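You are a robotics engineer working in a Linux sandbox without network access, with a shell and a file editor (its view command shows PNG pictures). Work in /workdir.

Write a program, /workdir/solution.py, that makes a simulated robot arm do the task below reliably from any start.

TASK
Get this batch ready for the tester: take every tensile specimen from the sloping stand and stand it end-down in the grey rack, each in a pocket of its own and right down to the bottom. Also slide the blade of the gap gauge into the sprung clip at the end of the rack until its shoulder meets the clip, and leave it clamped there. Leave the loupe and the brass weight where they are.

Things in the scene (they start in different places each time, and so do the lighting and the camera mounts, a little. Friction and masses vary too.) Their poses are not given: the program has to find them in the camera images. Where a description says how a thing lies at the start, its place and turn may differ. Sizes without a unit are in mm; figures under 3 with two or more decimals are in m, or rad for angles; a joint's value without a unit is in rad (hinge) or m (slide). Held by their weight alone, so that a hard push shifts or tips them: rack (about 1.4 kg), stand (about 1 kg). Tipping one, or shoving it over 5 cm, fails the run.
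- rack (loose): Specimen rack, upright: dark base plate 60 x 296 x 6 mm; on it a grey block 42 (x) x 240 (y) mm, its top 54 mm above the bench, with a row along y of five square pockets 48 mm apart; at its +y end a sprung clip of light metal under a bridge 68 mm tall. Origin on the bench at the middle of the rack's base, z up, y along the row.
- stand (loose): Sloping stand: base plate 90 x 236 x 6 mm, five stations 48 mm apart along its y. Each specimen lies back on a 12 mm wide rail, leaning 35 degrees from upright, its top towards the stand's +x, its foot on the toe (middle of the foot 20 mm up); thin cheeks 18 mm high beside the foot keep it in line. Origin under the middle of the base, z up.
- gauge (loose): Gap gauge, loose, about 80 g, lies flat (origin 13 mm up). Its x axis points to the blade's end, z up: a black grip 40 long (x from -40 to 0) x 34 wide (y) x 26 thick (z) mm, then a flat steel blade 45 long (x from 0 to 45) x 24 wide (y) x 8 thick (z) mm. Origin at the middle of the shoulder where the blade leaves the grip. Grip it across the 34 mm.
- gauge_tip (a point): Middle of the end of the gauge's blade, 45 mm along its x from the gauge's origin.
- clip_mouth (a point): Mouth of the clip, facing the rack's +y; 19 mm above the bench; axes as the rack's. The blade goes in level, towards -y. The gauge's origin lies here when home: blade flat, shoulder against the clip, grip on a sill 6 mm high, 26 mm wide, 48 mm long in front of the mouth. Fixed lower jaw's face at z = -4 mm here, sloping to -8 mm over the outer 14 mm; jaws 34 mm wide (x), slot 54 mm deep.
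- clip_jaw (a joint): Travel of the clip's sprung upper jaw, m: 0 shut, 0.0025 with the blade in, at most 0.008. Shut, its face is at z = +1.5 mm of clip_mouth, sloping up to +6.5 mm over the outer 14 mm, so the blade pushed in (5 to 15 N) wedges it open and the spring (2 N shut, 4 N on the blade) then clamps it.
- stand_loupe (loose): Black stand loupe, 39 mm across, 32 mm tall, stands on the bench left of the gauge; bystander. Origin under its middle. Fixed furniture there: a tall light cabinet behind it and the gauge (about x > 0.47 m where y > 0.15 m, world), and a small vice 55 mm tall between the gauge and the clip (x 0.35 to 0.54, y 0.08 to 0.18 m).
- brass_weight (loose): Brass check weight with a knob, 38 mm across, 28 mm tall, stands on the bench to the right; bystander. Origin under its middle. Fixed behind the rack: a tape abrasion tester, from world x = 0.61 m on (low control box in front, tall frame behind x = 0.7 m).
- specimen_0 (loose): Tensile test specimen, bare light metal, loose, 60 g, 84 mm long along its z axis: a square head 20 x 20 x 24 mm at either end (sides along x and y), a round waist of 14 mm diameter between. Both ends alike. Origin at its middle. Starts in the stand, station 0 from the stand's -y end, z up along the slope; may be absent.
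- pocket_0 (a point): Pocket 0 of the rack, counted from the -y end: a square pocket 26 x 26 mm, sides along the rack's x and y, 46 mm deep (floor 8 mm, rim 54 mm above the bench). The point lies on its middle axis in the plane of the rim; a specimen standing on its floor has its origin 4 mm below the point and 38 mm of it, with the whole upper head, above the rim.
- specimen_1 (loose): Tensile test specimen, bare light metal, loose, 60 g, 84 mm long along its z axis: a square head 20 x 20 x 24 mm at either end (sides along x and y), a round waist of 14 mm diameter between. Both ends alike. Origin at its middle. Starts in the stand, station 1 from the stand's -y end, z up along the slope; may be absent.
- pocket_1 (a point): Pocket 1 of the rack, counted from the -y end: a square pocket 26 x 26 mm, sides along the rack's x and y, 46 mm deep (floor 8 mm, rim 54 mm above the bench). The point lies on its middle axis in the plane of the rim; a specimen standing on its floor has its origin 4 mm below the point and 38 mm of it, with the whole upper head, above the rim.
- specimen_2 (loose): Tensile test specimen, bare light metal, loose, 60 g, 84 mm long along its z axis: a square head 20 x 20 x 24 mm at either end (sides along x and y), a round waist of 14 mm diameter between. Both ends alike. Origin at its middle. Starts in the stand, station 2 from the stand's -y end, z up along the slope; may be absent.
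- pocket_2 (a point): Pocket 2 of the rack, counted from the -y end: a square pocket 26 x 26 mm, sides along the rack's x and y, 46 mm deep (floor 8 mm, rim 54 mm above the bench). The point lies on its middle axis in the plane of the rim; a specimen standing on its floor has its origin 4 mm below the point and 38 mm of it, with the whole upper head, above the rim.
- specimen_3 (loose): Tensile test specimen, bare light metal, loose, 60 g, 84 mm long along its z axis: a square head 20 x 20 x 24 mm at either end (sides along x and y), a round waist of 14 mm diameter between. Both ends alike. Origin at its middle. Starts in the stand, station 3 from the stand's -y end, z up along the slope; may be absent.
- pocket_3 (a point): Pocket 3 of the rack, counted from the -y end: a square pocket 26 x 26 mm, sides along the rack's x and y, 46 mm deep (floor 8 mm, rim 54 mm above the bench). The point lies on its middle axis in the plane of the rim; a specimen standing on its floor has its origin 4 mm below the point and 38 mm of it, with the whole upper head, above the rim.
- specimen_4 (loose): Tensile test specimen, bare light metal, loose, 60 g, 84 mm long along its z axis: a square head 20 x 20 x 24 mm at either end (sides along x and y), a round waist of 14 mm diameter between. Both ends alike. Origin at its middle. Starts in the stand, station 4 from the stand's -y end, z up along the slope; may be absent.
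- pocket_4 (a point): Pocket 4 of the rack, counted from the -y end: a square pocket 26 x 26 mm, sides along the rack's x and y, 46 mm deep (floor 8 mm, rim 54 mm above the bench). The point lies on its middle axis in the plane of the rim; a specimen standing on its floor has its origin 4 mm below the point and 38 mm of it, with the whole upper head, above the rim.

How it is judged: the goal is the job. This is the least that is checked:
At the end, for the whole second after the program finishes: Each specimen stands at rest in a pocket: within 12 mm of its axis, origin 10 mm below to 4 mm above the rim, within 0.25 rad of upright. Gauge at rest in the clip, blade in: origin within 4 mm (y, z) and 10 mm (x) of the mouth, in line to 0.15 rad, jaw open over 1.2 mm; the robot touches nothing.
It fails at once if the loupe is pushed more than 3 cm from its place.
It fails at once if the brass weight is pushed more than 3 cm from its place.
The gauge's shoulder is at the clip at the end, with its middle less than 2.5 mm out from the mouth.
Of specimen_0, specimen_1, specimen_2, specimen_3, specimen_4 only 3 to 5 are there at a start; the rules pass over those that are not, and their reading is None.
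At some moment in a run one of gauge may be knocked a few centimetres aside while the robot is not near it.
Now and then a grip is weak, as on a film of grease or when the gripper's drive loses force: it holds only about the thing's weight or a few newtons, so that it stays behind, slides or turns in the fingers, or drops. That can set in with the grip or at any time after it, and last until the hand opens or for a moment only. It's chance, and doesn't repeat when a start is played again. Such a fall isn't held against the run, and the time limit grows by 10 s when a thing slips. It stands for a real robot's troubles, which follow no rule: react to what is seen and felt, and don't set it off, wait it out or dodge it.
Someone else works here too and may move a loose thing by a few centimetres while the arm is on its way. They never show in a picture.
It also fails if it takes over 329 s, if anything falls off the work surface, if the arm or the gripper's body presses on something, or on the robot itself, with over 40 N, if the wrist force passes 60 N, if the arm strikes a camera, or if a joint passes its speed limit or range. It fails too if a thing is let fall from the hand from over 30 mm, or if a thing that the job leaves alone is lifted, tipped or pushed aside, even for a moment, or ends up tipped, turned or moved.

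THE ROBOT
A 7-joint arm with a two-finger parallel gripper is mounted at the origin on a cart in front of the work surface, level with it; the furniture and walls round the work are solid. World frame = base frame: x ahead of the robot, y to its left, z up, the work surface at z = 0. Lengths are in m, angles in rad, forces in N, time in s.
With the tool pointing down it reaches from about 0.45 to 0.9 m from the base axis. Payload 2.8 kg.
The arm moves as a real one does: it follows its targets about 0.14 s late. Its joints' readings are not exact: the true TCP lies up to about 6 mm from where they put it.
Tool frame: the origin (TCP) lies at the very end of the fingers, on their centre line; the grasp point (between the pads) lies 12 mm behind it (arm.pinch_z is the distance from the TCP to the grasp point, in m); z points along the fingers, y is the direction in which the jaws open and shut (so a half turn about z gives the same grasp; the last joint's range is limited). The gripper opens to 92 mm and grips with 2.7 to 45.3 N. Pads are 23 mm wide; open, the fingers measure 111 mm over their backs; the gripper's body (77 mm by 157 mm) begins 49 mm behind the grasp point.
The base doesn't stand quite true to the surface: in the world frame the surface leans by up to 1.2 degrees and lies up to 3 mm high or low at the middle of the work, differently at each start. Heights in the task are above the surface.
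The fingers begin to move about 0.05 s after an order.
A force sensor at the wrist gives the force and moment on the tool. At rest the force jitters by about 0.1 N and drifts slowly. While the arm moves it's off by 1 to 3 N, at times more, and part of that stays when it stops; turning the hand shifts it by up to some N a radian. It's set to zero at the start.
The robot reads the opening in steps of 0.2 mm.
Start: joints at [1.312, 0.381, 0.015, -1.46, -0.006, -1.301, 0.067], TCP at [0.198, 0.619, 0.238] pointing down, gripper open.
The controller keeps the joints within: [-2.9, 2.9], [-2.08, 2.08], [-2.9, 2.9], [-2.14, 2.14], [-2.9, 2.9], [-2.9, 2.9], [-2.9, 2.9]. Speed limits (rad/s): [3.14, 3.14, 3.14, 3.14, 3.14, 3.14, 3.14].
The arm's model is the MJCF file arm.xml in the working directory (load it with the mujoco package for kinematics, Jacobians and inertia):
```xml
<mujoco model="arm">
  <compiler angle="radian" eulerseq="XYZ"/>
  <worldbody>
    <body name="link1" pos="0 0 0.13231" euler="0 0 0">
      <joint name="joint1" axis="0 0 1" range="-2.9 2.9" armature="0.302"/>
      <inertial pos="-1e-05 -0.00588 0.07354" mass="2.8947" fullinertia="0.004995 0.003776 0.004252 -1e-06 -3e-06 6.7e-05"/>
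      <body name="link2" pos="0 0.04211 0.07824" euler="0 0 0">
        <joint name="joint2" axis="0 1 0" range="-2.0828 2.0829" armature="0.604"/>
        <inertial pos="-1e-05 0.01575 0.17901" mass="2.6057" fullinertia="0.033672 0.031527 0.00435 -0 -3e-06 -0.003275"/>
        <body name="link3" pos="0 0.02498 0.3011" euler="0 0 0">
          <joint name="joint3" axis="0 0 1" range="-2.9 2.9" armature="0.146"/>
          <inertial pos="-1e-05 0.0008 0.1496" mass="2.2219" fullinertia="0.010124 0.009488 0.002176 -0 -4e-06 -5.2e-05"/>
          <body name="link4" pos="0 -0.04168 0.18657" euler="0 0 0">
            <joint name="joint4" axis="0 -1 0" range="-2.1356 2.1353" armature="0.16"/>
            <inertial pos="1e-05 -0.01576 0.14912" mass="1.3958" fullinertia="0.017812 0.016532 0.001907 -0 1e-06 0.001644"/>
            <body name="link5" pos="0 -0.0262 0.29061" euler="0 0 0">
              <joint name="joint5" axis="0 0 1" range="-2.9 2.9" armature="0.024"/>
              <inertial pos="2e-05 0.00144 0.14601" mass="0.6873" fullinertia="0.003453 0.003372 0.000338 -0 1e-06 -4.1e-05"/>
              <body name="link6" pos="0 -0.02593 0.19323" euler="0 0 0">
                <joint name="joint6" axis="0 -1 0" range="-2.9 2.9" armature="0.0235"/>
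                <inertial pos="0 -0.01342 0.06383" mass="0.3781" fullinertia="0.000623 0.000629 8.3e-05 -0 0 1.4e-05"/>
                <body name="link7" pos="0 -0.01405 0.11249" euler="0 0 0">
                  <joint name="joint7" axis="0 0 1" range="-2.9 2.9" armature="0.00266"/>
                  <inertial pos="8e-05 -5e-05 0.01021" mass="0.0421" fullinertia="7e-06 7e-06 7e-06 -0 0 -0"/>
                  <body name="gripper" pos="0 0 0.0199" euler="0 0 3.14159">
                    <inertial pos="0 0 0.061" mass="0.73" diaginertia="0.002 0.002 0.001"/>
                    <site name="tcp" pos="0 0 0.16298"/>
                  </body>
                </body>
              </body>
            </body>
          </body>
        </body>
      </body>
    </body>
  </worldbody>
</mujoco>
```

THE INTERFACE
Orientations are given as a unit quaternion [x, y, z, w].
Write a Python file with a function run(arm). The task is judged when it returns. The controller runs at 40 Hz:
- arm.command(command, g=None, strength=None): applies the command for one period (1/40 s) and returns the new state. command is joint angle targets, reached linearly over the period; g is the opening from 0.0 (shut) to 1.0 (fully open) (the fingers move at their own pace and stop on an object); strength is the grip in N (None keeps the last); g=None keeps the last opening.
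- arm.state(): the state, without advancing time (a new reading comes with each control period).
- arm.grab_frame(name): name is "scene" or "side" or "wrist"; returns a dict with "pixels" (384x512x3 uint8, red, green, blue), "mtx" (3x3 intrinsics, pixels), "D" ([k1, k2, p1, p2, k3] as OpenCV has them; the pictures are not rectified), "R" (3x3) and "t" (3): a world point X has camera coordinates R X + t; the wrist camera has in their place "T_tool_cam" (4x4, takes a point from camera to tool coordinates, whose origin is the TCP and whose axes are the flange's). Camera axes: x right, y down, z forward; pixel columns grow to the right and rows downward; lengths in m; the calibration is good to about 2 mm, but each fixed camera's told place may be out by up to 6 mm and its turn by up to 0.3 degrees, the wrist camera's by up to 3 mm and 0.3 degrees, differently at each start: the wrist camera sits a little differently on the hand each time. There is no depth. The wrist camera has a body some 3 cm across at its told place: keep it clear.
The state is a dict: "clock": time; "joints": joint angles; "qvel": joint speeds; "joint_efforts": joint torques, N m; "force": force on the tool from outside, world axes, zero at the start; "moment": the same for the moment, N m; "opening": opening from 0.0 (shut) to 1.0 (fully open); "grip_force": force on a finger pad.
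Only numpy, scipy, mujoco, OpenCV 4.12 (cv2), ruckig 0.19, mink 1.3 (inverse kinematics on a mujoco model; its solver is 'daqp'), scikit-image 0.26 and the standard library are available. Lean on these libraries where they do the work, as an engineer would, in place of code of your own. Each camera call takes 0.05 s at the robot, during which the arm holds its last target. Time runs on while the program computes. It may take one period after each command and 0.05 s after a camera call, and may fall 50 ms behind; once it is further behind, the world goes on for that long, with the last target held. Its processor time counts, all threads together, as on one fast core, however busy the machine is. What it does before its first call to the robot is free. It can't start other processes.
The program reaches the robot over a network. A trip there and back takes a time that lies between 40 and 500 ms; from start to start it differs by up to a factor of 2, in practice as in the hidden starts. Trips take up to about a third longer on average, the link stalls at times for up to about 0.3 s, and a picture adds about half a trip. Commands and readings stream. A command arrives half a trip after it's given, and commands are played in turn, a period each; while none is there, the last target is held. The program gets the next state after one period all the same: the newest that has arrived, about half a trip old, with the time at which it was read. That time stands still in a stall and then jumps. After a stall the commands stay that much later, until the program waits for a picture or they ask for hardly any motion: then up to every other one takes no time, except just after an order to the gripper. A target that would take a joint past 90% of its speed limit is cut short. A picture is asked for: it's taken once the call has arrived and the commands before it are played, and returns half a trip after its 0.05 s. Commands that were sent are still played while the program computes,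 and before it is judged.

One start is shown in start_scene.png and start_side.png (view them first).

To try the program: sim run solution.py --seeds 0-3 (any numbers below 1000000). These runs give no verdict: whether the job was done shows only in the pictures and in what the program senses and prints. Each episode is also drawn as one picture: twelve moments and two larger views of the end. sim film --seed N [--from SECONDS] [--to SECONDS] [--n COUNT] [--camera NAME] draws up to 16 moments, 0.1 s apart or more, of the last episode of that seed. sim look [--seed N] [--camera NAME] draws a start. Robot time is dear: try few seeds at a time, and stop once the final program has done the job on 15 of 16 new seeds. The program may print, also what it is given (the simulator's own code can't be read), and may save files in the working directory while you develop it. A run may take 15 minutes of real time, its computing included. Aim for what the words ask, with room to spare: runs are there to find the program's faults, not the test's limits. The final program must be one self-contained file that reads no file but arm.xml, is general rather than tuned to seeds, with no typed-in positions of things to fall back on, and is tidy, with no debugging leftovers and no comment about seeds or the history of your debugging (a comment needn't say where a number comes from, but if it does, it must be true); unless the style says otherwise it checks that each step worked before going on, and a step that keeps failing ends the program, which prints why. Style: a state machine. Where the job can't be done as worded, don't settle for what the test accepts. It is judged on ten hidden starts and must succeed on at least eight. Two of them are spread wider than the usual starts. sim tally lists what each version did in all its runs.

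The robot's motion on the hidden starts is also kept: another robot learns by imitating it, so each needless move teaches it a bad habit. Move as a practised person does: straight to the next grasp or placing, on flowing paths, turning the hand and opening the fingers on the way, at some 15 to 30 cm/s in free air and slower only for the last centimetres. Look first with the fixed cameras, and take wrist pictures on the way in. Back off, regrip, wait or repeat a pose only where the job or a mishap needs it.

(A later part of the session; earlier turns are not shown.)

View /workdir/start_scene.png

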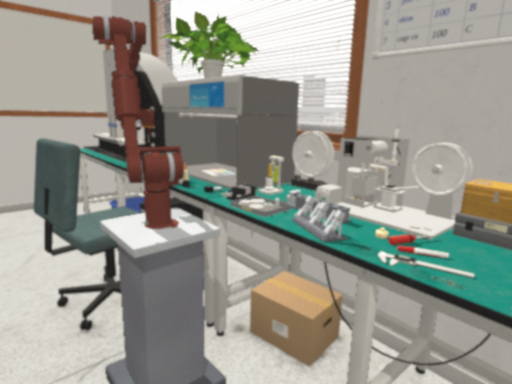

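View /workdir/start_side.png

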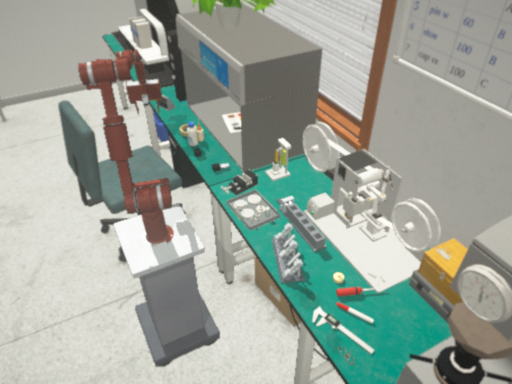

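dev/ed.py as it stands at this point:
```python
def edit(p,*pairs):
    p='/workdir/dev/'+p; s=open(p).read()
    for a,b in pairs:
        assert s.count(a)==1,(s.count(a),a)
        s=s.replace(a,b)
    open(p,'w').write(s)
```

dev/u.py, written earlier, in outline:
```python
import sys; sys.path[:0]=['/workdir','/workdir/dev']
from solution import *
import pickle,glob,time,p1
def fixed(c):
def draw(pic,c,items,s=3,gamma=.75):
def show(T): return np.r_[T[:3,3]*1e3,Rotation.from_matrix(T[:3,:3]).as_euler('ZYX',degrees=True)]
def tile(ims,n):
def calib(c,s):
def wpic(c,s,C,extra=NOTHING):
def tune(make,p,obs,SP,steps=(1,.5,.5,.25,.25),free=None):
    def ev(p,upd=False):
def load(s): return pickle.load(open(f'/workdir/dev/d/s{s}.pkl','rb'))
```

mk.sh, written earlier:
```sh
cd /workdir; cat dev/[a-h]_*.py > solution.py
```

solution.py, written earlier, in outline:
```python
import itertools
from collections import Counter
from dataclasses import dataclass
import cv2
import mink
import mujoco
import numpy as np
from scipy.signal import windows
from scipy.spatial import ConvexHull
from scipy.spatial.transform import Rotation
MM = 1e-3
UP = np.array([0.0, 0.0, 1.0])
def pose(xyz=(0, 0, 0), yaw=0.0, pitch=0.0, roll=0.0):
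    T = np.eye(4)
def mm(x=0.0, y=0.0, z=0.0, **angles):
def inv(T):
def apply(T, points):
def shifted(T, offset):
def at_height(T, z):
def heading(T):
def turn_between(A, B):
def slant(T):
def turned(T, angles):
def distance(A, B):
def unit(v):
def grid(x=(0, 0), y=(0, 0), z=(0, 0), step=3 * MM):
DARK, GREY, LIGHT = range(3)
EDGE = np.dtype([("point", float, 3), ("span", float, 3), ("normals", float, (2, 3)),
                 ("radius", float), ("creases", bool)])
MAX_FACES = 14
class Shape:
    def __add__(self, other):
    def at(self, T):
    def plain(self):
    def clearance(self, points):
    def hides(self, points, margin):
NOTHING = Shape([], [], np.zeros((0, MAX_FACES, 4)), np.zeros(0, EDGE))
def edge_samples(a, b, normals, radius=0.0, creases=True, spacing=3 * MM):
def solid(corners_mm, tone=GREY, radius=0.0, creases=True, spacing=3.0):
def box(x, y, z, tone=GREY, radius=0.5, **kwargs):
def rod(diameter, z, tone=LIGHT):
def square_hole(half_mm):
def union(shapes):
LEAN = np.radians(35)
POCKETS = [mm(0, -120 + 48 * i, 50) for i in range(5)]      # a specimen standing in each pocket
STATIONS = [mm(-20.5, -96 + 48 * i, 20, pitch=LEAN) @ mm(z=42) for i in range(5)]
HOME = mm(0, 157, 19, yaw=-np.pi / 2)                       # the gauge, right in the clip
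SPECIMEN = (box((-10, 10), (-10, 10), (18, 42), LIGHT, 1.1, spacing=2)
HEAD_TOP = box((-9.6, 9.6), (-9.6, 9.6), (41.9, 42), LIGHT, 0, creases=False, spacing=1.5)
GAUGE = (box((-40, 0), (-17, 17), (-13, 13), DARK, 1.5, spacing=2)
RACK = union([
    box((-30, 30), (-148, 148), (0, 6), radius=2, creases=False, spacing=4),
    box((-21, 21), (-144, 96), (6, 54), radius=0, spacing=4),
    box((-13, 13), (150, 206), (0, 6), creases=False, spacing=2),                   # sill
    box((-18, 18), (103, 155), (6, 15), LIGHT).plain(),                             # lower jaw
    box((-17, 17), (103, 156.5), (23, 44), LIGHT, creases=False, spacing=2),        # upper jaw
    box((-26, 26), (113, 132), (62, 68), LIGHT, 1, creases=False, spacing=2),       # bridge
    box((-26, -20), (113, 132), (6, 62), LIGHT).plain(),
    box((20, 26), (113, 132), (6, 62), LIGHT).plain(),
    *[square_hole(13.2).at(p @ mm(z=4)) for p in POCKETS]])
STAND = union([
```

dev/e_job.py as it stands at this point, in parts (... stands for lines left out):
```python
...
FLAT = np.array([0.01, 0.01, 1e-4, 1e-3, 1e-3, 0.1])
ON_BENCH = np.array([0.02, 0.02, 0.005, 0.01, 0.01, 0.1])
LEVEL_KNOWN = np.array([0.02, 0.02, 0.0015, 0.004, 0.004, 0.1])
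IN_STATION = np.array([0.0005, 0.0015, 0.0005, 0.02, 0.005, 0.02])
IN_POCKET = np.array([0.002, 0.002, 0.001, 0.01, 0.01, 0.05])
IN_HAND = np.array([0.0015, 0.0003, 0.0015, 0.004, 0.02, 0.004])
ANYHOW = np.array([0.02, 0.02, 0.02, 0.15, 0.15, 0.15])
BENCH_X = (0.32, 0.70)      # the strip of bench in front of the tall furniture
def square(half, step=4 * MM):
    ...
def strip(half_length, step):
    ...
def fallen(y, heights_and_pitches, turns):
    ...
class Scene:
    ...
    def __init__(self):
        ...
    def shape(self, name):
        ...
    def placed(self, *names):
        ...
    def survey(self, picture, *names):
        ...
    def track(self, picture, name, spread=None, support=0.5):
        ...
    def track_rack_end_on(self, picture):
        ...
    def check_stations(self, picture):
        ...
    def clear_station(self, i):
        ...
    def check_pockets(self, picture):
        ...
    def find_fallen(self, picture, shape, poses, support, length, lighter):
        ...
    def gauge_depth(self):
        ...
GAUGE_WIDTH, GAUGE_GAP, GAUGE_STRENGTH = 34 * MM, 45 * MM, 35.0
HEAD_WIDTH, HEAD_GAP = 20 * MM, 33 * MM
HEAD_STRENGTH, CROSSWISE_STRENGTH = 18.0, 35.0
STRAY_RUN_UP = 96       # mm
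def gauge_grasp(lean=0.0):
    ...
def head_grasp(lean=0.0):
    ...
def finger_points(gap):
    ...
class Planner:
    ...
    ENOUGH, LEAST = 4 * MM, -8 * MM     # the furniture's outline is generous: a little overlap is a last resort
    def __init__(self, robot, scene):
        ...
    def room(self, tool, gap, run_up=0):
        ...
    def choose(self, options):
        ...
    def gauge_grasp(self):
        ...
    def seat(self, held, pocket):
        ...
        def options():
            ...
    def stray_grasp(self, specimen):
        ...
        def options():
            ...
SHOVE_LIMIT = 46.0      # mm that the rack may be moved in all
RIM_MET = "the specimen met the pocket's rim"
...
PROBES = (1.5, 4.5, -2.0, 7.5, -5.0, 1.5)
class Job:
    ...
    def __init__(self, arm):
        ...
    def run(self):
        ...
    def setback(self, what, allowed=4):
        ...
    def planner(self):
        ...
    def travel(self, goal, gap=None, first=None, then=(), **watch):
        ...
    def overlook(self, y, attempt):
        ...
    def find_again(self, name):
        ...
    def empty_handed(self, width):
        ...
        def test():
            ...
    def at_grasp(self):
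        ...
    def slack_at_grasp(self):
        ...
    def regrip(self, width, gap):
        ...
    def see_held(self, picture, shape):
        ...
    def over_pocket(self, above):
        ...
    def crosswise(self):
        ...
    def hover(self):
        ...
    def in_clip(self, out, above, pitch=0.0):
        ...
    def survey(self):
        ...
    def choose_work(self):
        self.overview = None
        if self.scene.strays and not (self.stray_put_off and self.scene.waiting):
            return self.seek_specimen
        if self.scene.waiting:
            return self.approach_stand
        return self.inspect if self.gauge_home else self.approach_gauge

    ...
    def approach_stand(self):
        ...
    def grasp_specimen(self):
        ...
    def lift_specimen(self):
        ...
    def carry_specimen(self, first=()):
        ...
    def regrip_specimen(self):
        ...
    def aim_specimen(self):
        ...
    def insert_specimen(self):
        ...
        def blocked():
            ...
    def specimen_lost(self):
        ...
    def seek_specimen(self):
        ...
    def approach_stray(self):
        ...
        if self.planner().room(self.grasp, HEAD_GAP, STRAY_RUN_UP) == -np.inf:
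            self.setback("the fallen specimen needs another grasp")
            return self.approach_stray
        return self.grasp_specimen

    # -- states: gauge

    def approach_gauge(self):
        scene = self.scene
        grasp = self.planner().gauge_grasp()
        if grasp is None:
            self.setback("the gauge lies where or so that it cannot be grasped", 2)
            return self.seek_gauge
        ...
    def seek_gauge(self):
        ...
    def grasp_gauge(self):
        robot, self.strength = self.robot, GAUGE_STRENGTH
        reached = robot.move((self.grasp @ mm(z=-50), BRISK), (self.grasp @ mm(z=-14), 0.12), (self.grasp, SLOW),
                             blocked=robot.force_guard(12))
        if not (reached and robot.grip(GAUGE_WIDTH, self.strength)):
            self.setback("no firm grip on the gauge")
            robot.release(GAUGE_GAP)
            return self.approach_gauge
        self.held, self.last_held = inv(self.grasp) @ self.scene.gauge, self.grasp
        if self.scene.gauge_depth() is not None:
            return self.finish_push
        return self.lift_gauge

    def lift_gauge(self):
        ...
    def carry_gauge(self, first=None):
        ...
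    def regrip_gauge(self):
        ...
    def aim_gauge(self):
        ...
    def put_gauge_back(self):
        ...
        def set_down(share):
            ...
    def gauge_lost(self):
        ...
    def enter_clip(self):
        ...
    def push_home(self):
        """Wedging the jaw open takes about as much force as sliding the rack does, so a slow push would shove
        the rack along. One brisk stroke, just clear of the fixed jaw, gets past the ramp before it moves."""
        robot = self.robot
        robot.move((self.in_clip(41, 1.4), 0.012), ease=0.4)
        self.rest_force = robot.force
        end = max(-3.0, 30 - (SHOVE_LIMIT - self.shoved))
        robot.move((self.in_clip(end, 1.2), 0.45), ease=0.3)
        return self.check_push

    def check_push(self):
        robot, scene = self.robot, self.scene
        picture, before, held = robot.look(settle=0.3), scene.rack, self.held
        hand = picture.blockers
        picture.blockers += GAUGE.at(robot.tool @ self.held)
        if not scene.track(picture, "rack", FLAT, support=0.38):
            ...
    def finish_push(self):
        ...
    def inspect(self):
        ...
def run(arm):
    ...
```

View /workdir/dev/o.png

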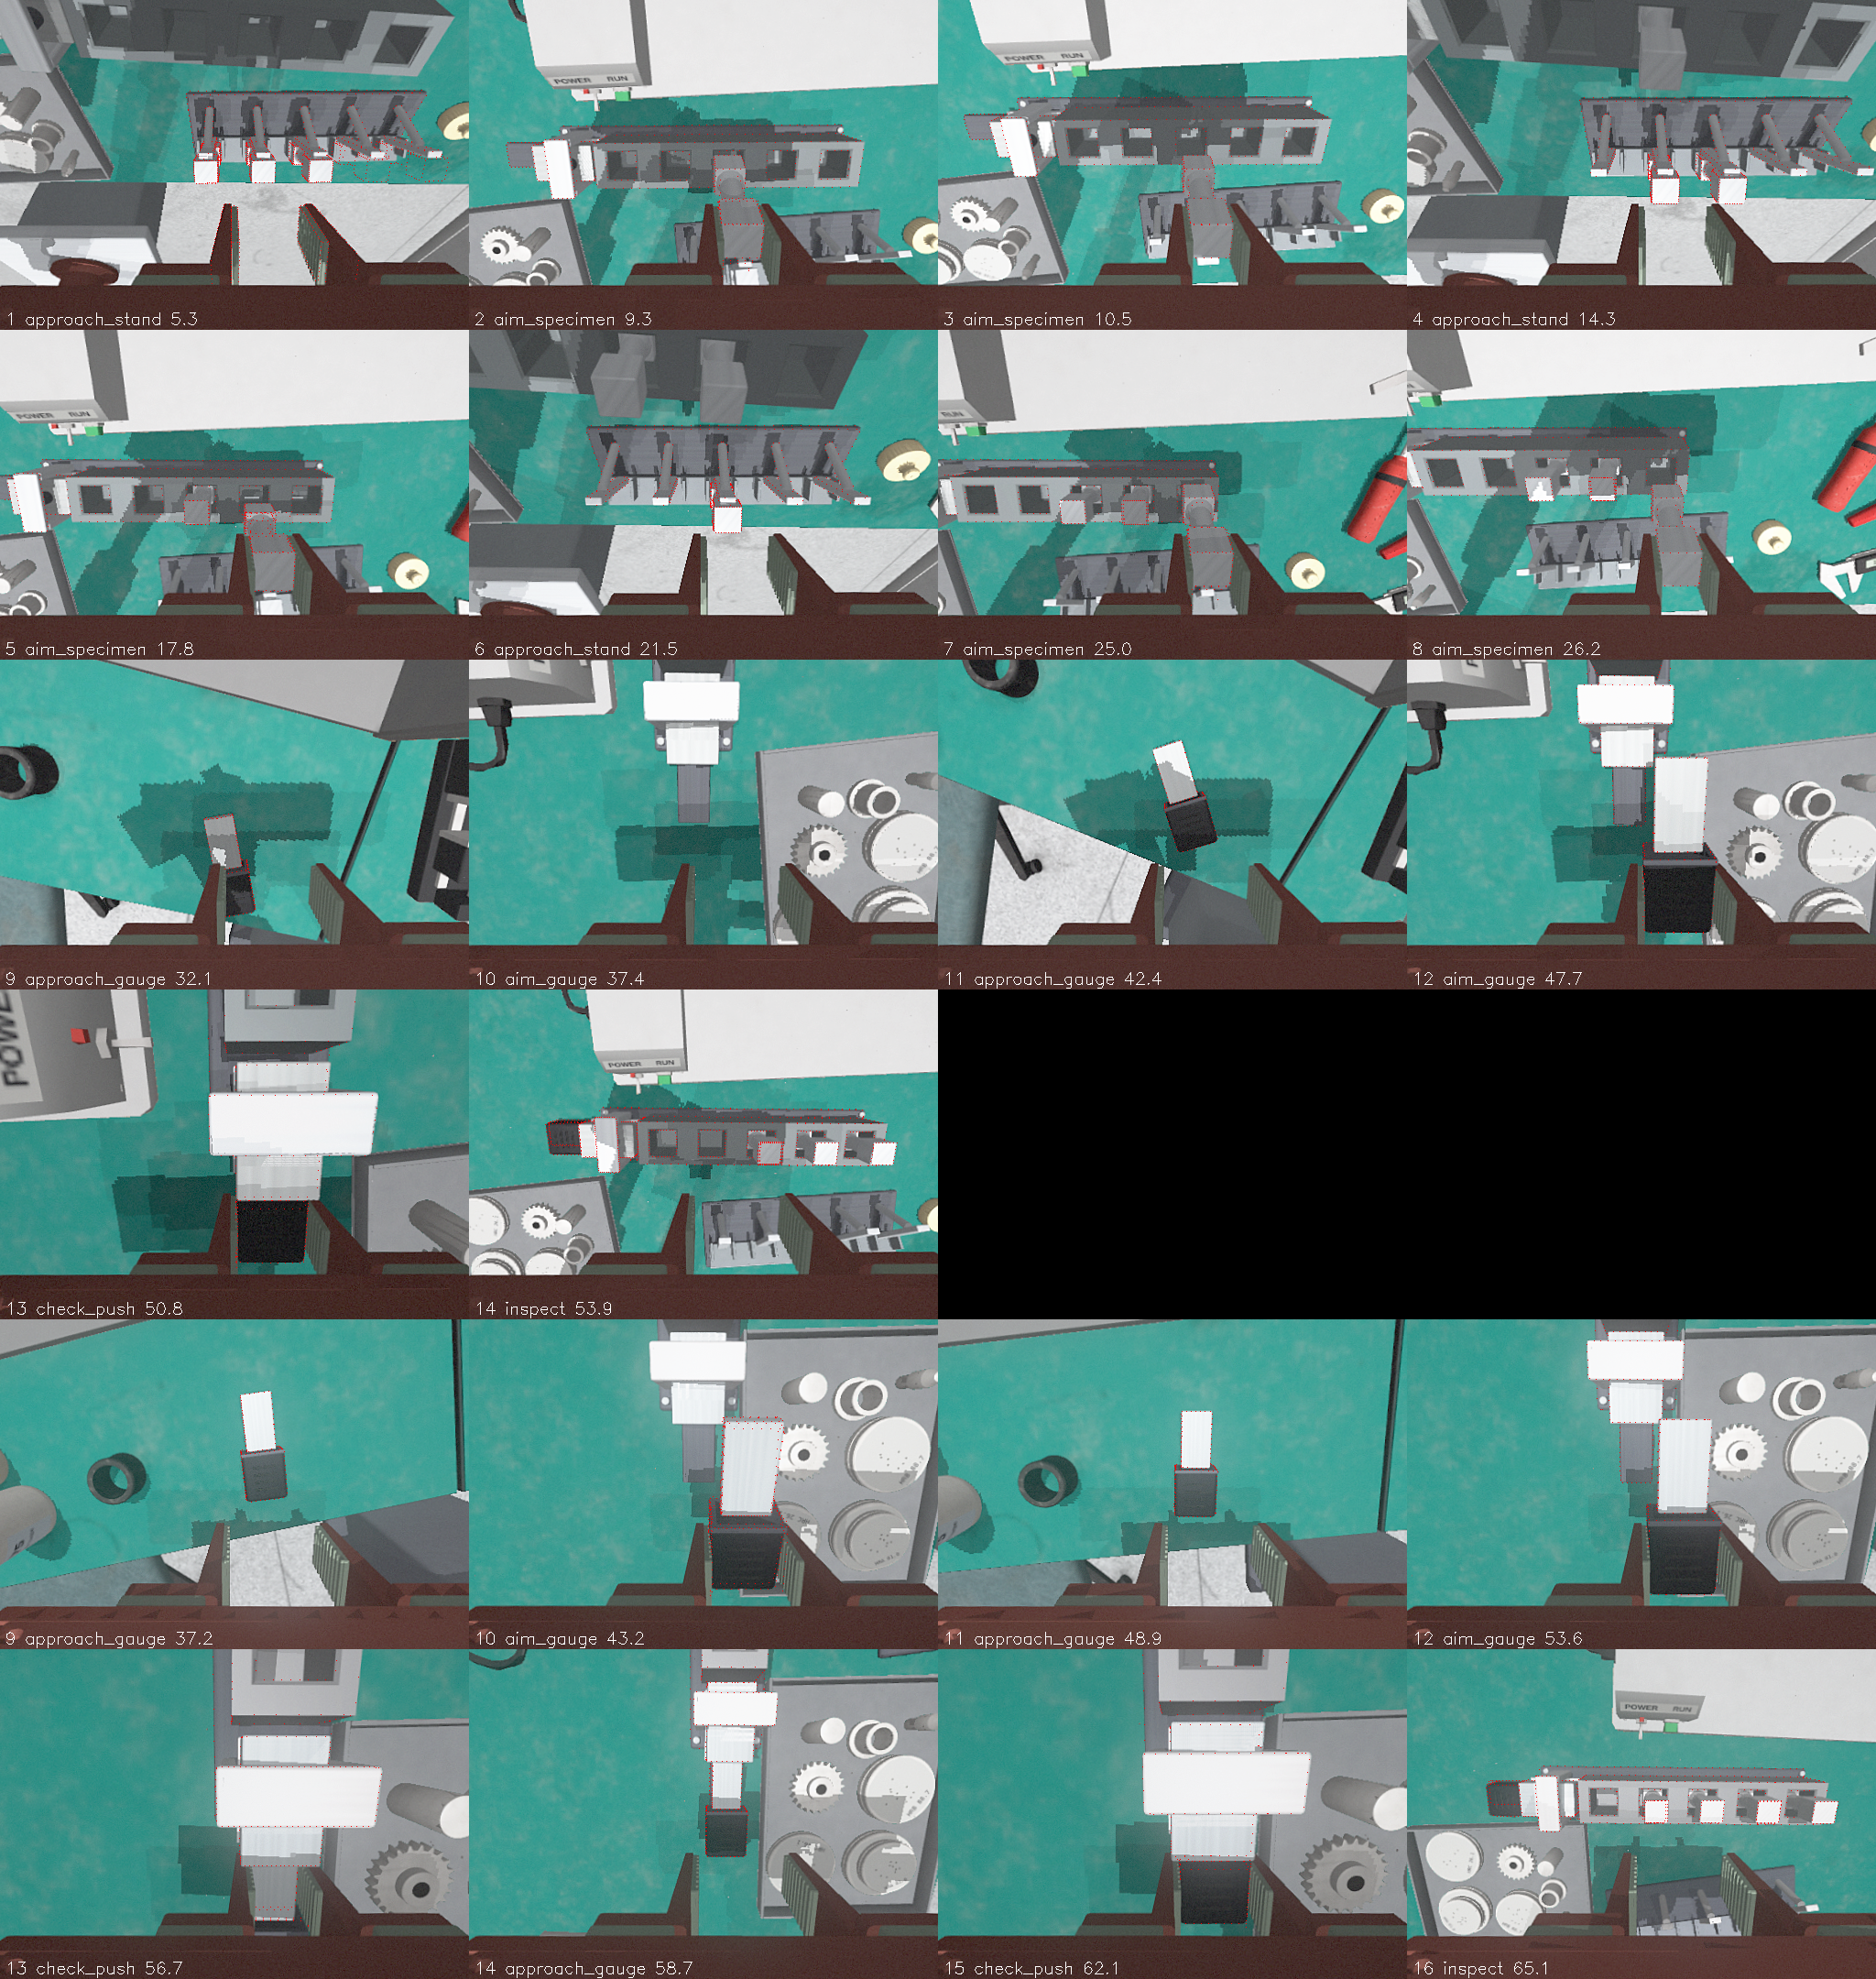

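```bash
cd /workdir && python - <<'E'
import sys; sys.path.insert(0,'dev')
from ed import edit
edit('e_job.py',
("""        self.held = inv(self.grasp) @ self.scene.gauge
""".replace("self.held = inv(self.grasp) @ self.scene.gauge","self.held, self.last_held = inv(self.grasp) @ self.scene.gauge, self.grasp")+"""        if self.scene.gauge_depth() is not None:
            return self.finish_push
        return self.lift_gauge
""","""        in_clip = scene.gauge_depth() is not None
        if in_clip:     # it rests on the sill, which gives its height better than the picture does
            scene.gauge = at_height(scene.gauge, (scene.rack @ HOME)[2, 3])
        self.held, self.last_held, self.rest_force = inv(self.grasp) @ scene.gauge, self.grasp, None
        return self.finish_push if in_clip else self.lift_gauge
"""),
("        robot, self.strength = self.robot, GAUGE_STRENGTH\n","        robot, scene, self.strength = self.robot, self.scene, GAUGE_STRENGTH\n"))
E
sh dev/mk.sh; cat > dev/kin.py <<'E'
from u import *
import solution as S
m0=load(9)['notes'][-1][4]
class Arm:
    def __init__(s): s.q=np.array([1.312, 0.381, 0.015, -1.46, -0.006, -1.301, 0.067]); s.t=0; s.g=1; s.o=1; s.f=0; s.Q=[]; s.job=None
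    def state(s): return dict(joints=s.q,opening=s.o,force=np.zeros(3),clock=s.t,grip_force=s.f)
    def command(s,q,g,f):
        s.q=q.copy(); s.t+=.025; s.g=s.g if g is None else g
        w=(.034 if 'gauge' in s.job.st or 'push' in s.job.st or 'clip' in s.job.st else .02)/.092
        s.o+=np.clip(max(s.g,w)-s.o,-.05,.05); s.f=35 if s.g==0 and s.o<w+.001 else 0
        s.Q.append((s.job.st,q.copy(),s.o*.092)); return s.state()
def trial(rack,stand,gauge,present,knock):
    a=Arm(); j=Job(a); a.job=j; r=j.robot; sc=j.scene; r.mount=m0
    sc.rack,sc.stand,sc.gauge=rack,stand,gauge
    class P:
        blockers=NOTHING
        def find(s,shape,poses,*x,**k): return Fit({'approach_gauge':knock,'check_push':sc.rack@HOME,'inspect':sc.rack@HOME}[j.st],1,500)
    r.look=lambda settle=.2:(r.wait(settle),P())[1]
    def track(p,n,*x,**k): sc.measured.add(n); return True
    sc.track=track; sc.check_pockets=lambda p:True; j.see_held=lambda p,s:True
    def cs(p): sc.waiting&=present; return {i:sc.stand@STATIONS[i] for i in sc.waiting}
    sc.check_stations=cs
    dev={}; aim=r.aim
    def aim2(T): aim(T); dev[j.st]=max(dev.get(j.st,0),distance(T,r.target)*1e3)
    r.aim=aim2; st=j.choose_work; err=''
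    try:
        while st is not None:
            j.st=st.__name__
            if 'seek' in j.st: raise Abort('seek')
            st=st()
    except Abort as e: err=str(e)
    Q=np.array([x[1] for x in a.Q]); v=np.abs(np.diff(Q,axis=0)).max(1)*40; cl={}
    for n,q,g in a.Q[::3]:
        T=r.forward(q); pts=apply(T,np.concatenate([HAND_POINTS,finger_points(g)])); cl[n]=min(cl.get(n,1e3),FURNITURE.clearance(pts).min()*1e3)
    return err,a.t,v.max(),a.Q[v.argmax()][0],dev,cl
import io,contextlib
rng=np.random.default_rng(int(sys.argv[1]))
for k in range(int(sys.argv[2])):
    U=rng.uniform
    rack=pose((U(.52,.58),U(-.36,-.17),0),U(-.15,.15)); stand=pose((U(.385,.43),U(-.46,-.28),0),U(-.25,.25))
    gauge=pose((U(.34,.45),U(.23,.42),.013),U(-.8,.8)); kn=shifted(gauge@pose(yaw=U(-.4,.4)),(U(-.03,.02),U(-.03,.03),0))
    if FURNITURE.clearance(np.concatenate([apply(kn,c) for c in GAUGE.corners])).min()<0: continue
    with contextlib.redirect_stdout(io.StringIO()): err,t,v,vs,dev,cl=trial(rack,stand,gauge,{0,2,4},kn)
    d=max(dev,key=dev.get); c=min(cl,key=cl.get)
    if err or v>2 or dev[d]>4 or cl[c]<0: print(k,'R',show(rack)[[0,1,3]].round(),'S',show(stand)[[0,1,3]].round(),'G',show(gauge)[[0,1,3]].round(),show(kn)[[0,1,3]].round(),'t %.0f v %.1f %s | dev %.0f %s | clear %.0f %s'%(t,v,vs,dev[d],d,cl[c],c),err)
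print('end')
E
python - <<'E'
import sys; sys.path.insert(0,'dev')
from u import *
for s in (0,1,2,3,804,805,816,817,819,10):
    d=load(s)['notes'][0][3]; print(s,*[show(d[k])[[0,1,3]].round() for k in ('rack','stand','gauge')])
E
nproc; time (for i in 1 2 3 4; do python dev/kin.py $i 16 > /tmp/k$i & done; wait); cat /tmp/k[1-4]
```

```text
0 [ 549. -253.   -5.] [ 425. -377.   -1.] [411. 316.  16.]
1 [ 556. -192.    3.] [ 428. -372.   -1.] [378. 310.   1.]
2 [ 547. -302.   -4.] [ 419. -323.  -10.] [426. 404.  16.]
3 [ 551. -235.    0.] [ 409. -349.   -7.] [412. 316. -14.]
804 [ 560. -217.   -4.] [ 401. -402.  -10.] [412. 393. -28.]
805 [ 558. -196.   -3.] [ 396. -348.   -9.] [385. 281. -28.]
816 [ 565. -226.   -2.] [ 423. -374.   -4.] [416. 375. -14.]
817 [ 545. -300.   -3.] [ 421. -384.    1.] [436. 300.  14.]
819 [ 553. -228.    2.] [ 391. -290.   11.] [389. 377. -13.]
10 [ 559. -268.   -4.] [ 438. -416.   -4.] [392. 274. -30.]
4
5 R [ 536. -359.    3.] S [ 417. -310.   -6.] G [364. 351.  28.] [341. 350.  49.] t 26 v 2.2 approach_gauge | dev 15 approach_gauge | clear 21 approach_stand seek
8 R [ 526. -240.   -2.] S [ 418. -342.   -2.] G [435. 350.  28.] [433. 332.  21.] t 35 v 1.4 inspect | dev 0 approach_gauge | clear -0 lift_gauge 
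12 R [ 550. -211.   -4.] S [ 420. -365.  -10.] G [446. 306. -19.] [422. 320.  -3.] t 35 v 2.2 approach_gauge | dev 15 approach_gauge | clear 5 lift_gauge 
15 R [ 565. -276.   -5.] S [ 426. -457.   -6.] G [450. 280.  32.] [460. 288.  37.] t 36 v 2.2 grasp_gauge | dev 21 grasp_gauge | clear -2 grasp_gauge 
end
7 R [ 521. -304.   -8.] S [ 422. -440.  -13.] G [448. 315. -17.] [437. 307. -37.] t 35 v 2.2 approach_gauge | dev 20 approach_gauge | clear 6 grasp_gauge 
9 R [ 554. -214.   -7.] S [ 393. -378.    5.] G [439. 395.  27.] [458. 402.   6.] t 36 v 1.9 grasp_gauge | dev 0 lift_gauge | clear -3 lift_gauge 
12 R [ 532. -311.   -1.] S [ 422. -439.   13.] G [444. 276.  13.] [449. 252.   6.] t 35 v 2.1 approach_gauge | dev 0 approach_gauge | clear 7 grasp_gauge 
14 R [ 578. -309.   -4.] S [ 404. -407.    4.] G [445. 259.   2.] [439. 284.  10.] t 35 v 2.1 approach_gauge | dev 0 approach_gauge | clear 9 inspect 
15 R [ 564. -192.   -7.] S [ 394. -448.    9.] G [446. 233.  27.] [461. 219.  37.] t 37 v 2.1 approach_gauge | dev 0 approach_gauge | clear -8 grasp_gauge 
end
4 R [ 571. -285.   -0.] S [ 392. -334.   -6.] G [436. 282.   6.] [436. 264.   1.] t 35 v 2.1 approach_gauge | dev 0 approach_gauge | clear 7 grasp_gauge 
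13 R [ 580. -333.    1.] S [ 425. -450.    3.] G [359. 376.  40.] [330. 350.  42.] t 36 v 2.2 approach_gauge | dev 7 approach_gauge | clear 3 inspect 
end
4 R [ 573. -287.    4.] S [ 387. -295.    1.] G [430. 282. -11.] [449. 278. -18.] t 35 v 2.1 lift_gauge | dev 0 lift_gauge | clear 17 lift_gauge 
13 R [ 576. -228.   -3.] S [ 414. -319.    4.] G [438. 309. -17.] [422. 308. -22.] t 34 v 2.0 approach_gauge | dev 0 approach_gauge | clear 7 lift_gauge 
end

real	0m7.701s
user	0m29.740s
sys	0m0.359s
```

```bash
cd /workdir && cat > dev/kin2.py <<'E'
import sys; sys.argv=['',0,0]
exec(open('/workdir/dev/kin.py').read().replace("return err,a.t","global LAST; LAST=(a,r); return err,a.t"))
d=np.radians
for G,K in (((436,282,6),(436,264,1)),((450,280,32),(460,288,37)),((364,351,28),(341,350,49))):
    P=lambda g:pose((g[0]/1e3,g[1]/1e3,.013),d(g[2]))
    trial(pose((.571,-.285,0)),pose((.392,-.334,0),-.1),P(G),{0},P(K)); a,r=LAST; print(G)
    Q=[x for x in a.Q if x[0] in('approach_gauge','grasp_gauge')]
    for n,q,g in Q[30::7]: print('  ',n[:5],q,show(r.forward(q)).round())
E
python dev/kin2.py
```

```text
end
Done: 1 specimens in the rack and the gauge home (gap seen: -0.0 mm).
(436, 282, 6)
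   appro [-0.49  0.45 -0.   -1.61  0.01 -1.07 -0.5 ] [ 550. -336.  126.    1.   -1. -180.]
   appro [-0.44  0.38  0.   -1.71  0.02 -1.03 -0.46] [ 536. -290.  127.    1.   -1. -180.]
   appro [-0.38  0.32  0.   -1.79  0.02 -1.   -0.41] [ 523. -245.  128.    1.   -2. -180.]
   appro [-0.31  0.26  0.   -1.87  0.02 -0.97 -0.35] [ 509. -200.  129.    2.   -3. -180.]
   appro [-0.23  0.2   0.   -1.95  0.02 -0.94 -0.29] [ 496. -155.  130.    2.   -3. -180.]
   appro [-0.15  0.15  0.   -2.01  0.02 -0.92 -0.21] [ 482. -109.  131.    3.   -4. -180.]
   appro [-0.06  0.1   0.   -2.06  0.02 -0.91 -0.12] [ 468.  -64.  131.    3.   -4. -180.]
   appro [ 0.06  0.06 -0.01 -2.11  0.01 -0.89 -0.02] [ 455.  -19.  132.    3.   -5. -180.]
   appro [ 0.41  0.06 -0.26 -2.11  0.02 -0.88  0.08] [ 441.   26.  133.    4.   -5. -180.]
   appro [ 0.72  0.07 -0.45 -2.11  0.02 -0.87  0.19] [ 428.   72.  134.    4.   -6. -180.]
   appro [ 0.93  0.08 -0.54 -2.11  0.01 -0.86  0.31] [ 416.  117.  134.    5.   -7. -180.]
   appro [ 0.93  0.09 -0.44 -2.11 -0.01 -0.84  0.42] [ 412.  163.  129.    5.   -7. -180.]
   appro [ 0.79  0.1  -0.21 -2.11 -0.06 -0.82  0.53] [ 414.  209.  121.    5.   -8. -180.]
   appro [ 0.68  0.12  0.   -2.1  -0.11 -0.8   0.65] [ 417.  254.  113.    6.   -8. -180.]
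   appro [ 0.72  0.16  0.   -2.07 -0.12 -0.79  0.69] [ 418.  278.  109.    6.   -9. -180.]
   appro [ 0.72  0.16  0.   -2.07 -0.12 -0.79  0.7 ] [ 418.  280.  108.    6.   -9. -180.]
   appro [ 0.72  0.16  0.   -2.07 -0.12 -0.79  0.7 ] [ 418.  280.  108.    6.   -9. -180.]
   grasp [ 0.72  0.16 -0.   -2.07 -0.12 -0.79  0.7 ] [ 418.  279.  106.    6.   -9. -180.]
   grasp [ 0.72  0.18 -0.   -2.1  -0.13 -0.75  0.74] [ 415.  274.   90.    4.   -9. -180.]
   grasp [ 0.85  0.23 -0.15 -2.11 -0.09 -0.69  0.74] [412. 267.  66.   2.  -9. 180.]
   grasp [ 0.94  0.29 -0.25 -2.11 -0.04 -0.64  0.71] [413. 264.  44.   1.  -9. 180.]
   grasp [ 0.96  0.33 -0.28 -2.11 -0.01 -0.6   0.68] [415. 264.  25.   1.  -9. 180.]
   grasp [ 0.96  0.36 -0.29 -2.11  0.01 -0.57  0.67] [417. 264.  14.   1.  -9. 180.]
   grasp [ 0.96  0.37 -0.29 -2.11  0.02 -0.56  0.66] [418. 264.   9.   1.  -9. 180.]
   grasp [ 0.96  0.37 -0.29 -2.11  0.02 -0.56  0.66] [418. 264.   8.   1.  -9. 180.]
Done: 1 specimens in the rack and the gauge home (gap seen: -0.0 mm).
(450, 280, 32)
   appro [-0.49  0.45  0.   -1.6   0.02 -1.08 -0.56] [ 550. -336.  126.    3.   -1. -180.]
   appro [-0.44  0.39  0.   -1.7   0.02 -1.04 -0.55] [ 536. -290.  127.    5.   -1. -179.]
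   appro [-0.38  0.33  0.   -1.78  0.03 -1.01 -0.53] [ 523. -245.  128.    8.   -2. -179.]
   appro [-0.32  0.27  0.   -1.86  0.04 -0.98 -0.51] [ 509. -200.  129.   10.   -2. -179.]
   appro [-0.25  0.21  0.   -1.93  0.05 -0.96 -0.48] [ 496. -155.  130.   12.   -3. -179.]
   appro [-0.17  0.16  0.   -2.    0.05 -0.94 -0.44] [ 482. -109.  131.   14.   -4. -179.]
   appro [-0.08  0.11  0.   -2.05  0.06 -0.92 -0.39] [ 468.  -64.  131.   16.   -4. -179.]
   appro [ 0.02  0.06  0.   -2.1   0.06 -0.91 -0.33] [ 455.  -19.  132.   18.   -5. -179.]
   appro [ 0.3   0.06 -0.18 -2.11  0.06 -0.89 -0.27] [ 441.   26.  133.   20.   -5. -179.]
   appro [ 0.61  0.06 -0.38 -2.11  0.07 -0.88 -0.2 ] [ 428.   72.  134.   23.   -6. -179.]
   appro [ 0.83  0.07 -0.48 -2.11  0.07 -0.86 -0.12] [ 416.  117.  134.   25.   -7. -179.]
   appro [ 0.8   0.08 -0.35 -2.11  0.05 -0.84 -0.05] [ 416.  162.  129.   27.   -7. -179.]
   appro [ 0.63  0.09 -0.09 -2.11  0.02 -0.81  0.02] [ 424.  208.  120.   29.   -8. -180.]
   appro [ 0.61  0.14  0.   -2.08 -0.01 -0.78  0.08] [ 431.  250.  112.   31.   -8. -180.]
   appro [ 0.64  0.16  0.   -2.06 -0.02 -0.77  0.1 ] [ 434.  269.  108.   32.   -9. -180.]
   appro [ 0.64  0.16  0.   -2.05 -0.02 -0.77  0.1 ] [ 435.  270.  108.   32.   -9. -180.]
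   grasp [ 0.64  0.16 -0.   -2.05 -0.02 -0.77  0.1 ] [ 435.  270.  108.   32.   -9. -180.]
   grasp [ 0.64  0.16 -0.   -2.07 -0.02 -0.74  0.09] [ 434.  270.  104.   32.  -10. -180.]
   grasp [ 0.84  0.18 -0.22 -2.11  0.07 -0.61 -0.  ] [ 433.  270.   89.   34.  -14. -179.]
   grasp [ 1.15  0.29 -0.57 -2.11  0.39 -0.52 -0.3 ] [ 424.  270.   65.   34.  -17. -178.]
   grasp [ 1.3   0.42 -0.79 -2.11  0.78 -0.52 -0.65] [ 417.  268.   41.   35.  -18. -176.]
   grasp [ 1.39  0.56 -0.93 -2.11  1.16 -0.52 -1.  ] [ 432.  273.   26.   36.  -23. -178.]
   grasp [ 1.34  0.58 -0.88 -2.11  1.27 -0.46 -1.12] [ 447.  278.   14.   37.  -26. -180.]
   grasp [ 1.32  0.57 -0.85 -2.11  1.27 -0.44 -1.13] [ 448.  279.   10.   37.  -26. -180.]
   grasp [ 1.31  0.57 -0.85 -2.11  1.27 -0.44 -1.13] [ 449.  279.    9.   37.  -26. -180.]
Done: 1 specimens in the rack and the gauge home (gap seen: -0.0 mm).
(364, 351, 28)
   appro [-0.48  0.46  0.   -1.6  -0.   -1.08 -0.53] [ 550. -336.  126.    3.   -0.  180.]
   appro [-0.43  0.39  0.   -1.69 -0.   -1.06 -0.5 ] [ 536. -290.  127.    4.   -0.  180.]
   appro [-0.37  0.34  0.   -1.77 -0.   -1.03 -0.47] [ 523. -245.  128.    6.   -0.  180.]
   appro [-0.3   0.28  0.   -1.85 -0.   -1.02 -0.43] [ 509. -200.  129.    8.   -0.  180.]
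   appro [-0.22  0.23  0.   -1.91 -0.   -1.   -0.39] [ 496. -155.  130.    9.   -0.  180.]
   appro [-0.14  0.18  0.   -1.97 -0.   -0.99 -0.33] [ 482. -109.  131.   11.   -0.  180.]
   appro [-0.05  0.14  0.   -2.02 -0.   -0.99 -0.27] [468. -64. 131.  13.  -0. 180.]
   appro [ 0.05  0.1   0.   -2.05 -0.   -0.98 -0.2 ] [455. -19. 132.  14.  -0. 180.]
   appro [ 0.15  0.08  0.   -2.08 -0.   -0.98 -0.13] [441.  26. 133.  16.  -0. 180.]
   appro [ 0.26  0.06  0.   -2.1  -0.   -0.98 -0.05] [428.  72. 134.  18.  -0. 180.]
   appro [ 0.37  0.05 -0.   -2.11  0.   -0.98  0.03] [ 414.  117.  134.   20.    0. -180.]
   appro [ 0.48  0.06 -0.   -2.11  0.   -0.98  0.11] [ 400.  162.  131.   21.    0. -180.]
   appro [ 0.58  0.08  0.   -2.1  -0.   -0.96  0.18] [387. 207. 125.  23.  -0. 180.]
   appro [ 0.68  0.11  0.   -2.08 -0.   -0.95  0.25] [373. 252. 119.  25.  -0. 180.]
   appro [ 0.78  0.15  0.   -2.05 -0.   -0.94  0.32] [360. 296. 114.  26.  -0. 180.]
   appro [ 0.84  0.18  0.   -2.02 -0.   -0.94  0.36] [349. 332. 109.  28.  -0. 180.]
   appro [ 0.86  0.19  0.   -2.01 -0.   -0.94  0.37] [346. 342. 108.  28.  -0. 180.]
   appro [ 0.86  0.19  0.   -2.01 -0.   -0.94  0.37] [ 346.  342.  108.   28.   -0. -180.]
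   grasp [ 0.86  0.19  0.   -2.01 -0.   -0.94  0.37] [346. 342. 108.  28.  -0. 180.]
   grasp [ 0.87  0.2   0.   -2.02 -0.   -0.92  0.32] [344. 341. 101.  31.  -0. 180.]
   grasp [ 0.87  0.22  0.   -2.05 -0.   -0.87  0.18] [336. 338.  80.  40.  -0. 180.]
   grasp [ 0.88  0.24  0.   -2.09 -0.   -0.81  0.06] [329. 335.  57.  47.  -0. 180.]
   grasp [ 0.88  0.27  0.   -2.1  -0.   -0.76  0.03] [328. 335.  35.  49.  -0. 180.]
   grasp [ 0.91  0.31 -0.04 -2.11  0.02 -0.73  0.01] [ 328.  335.   20.   49.    0. -180.]
   grasp [ 0.93  0.33 -0.06 -2.11  0.03 -0.71  0.  ] [ 328.  335.   11.   49.    0. -180.]
   grasp [ 0.94  0.33 -0.07 -2.11  0.03 -0.7  -0.  ] [ 328.  335.    8.   49.    0. -180.]
   grasp [ 0.94  0.33 -0.07 -2.11  0.03 -0.7  -0.  ] [ 328.  335.    8.   49.    0. -180.]
```

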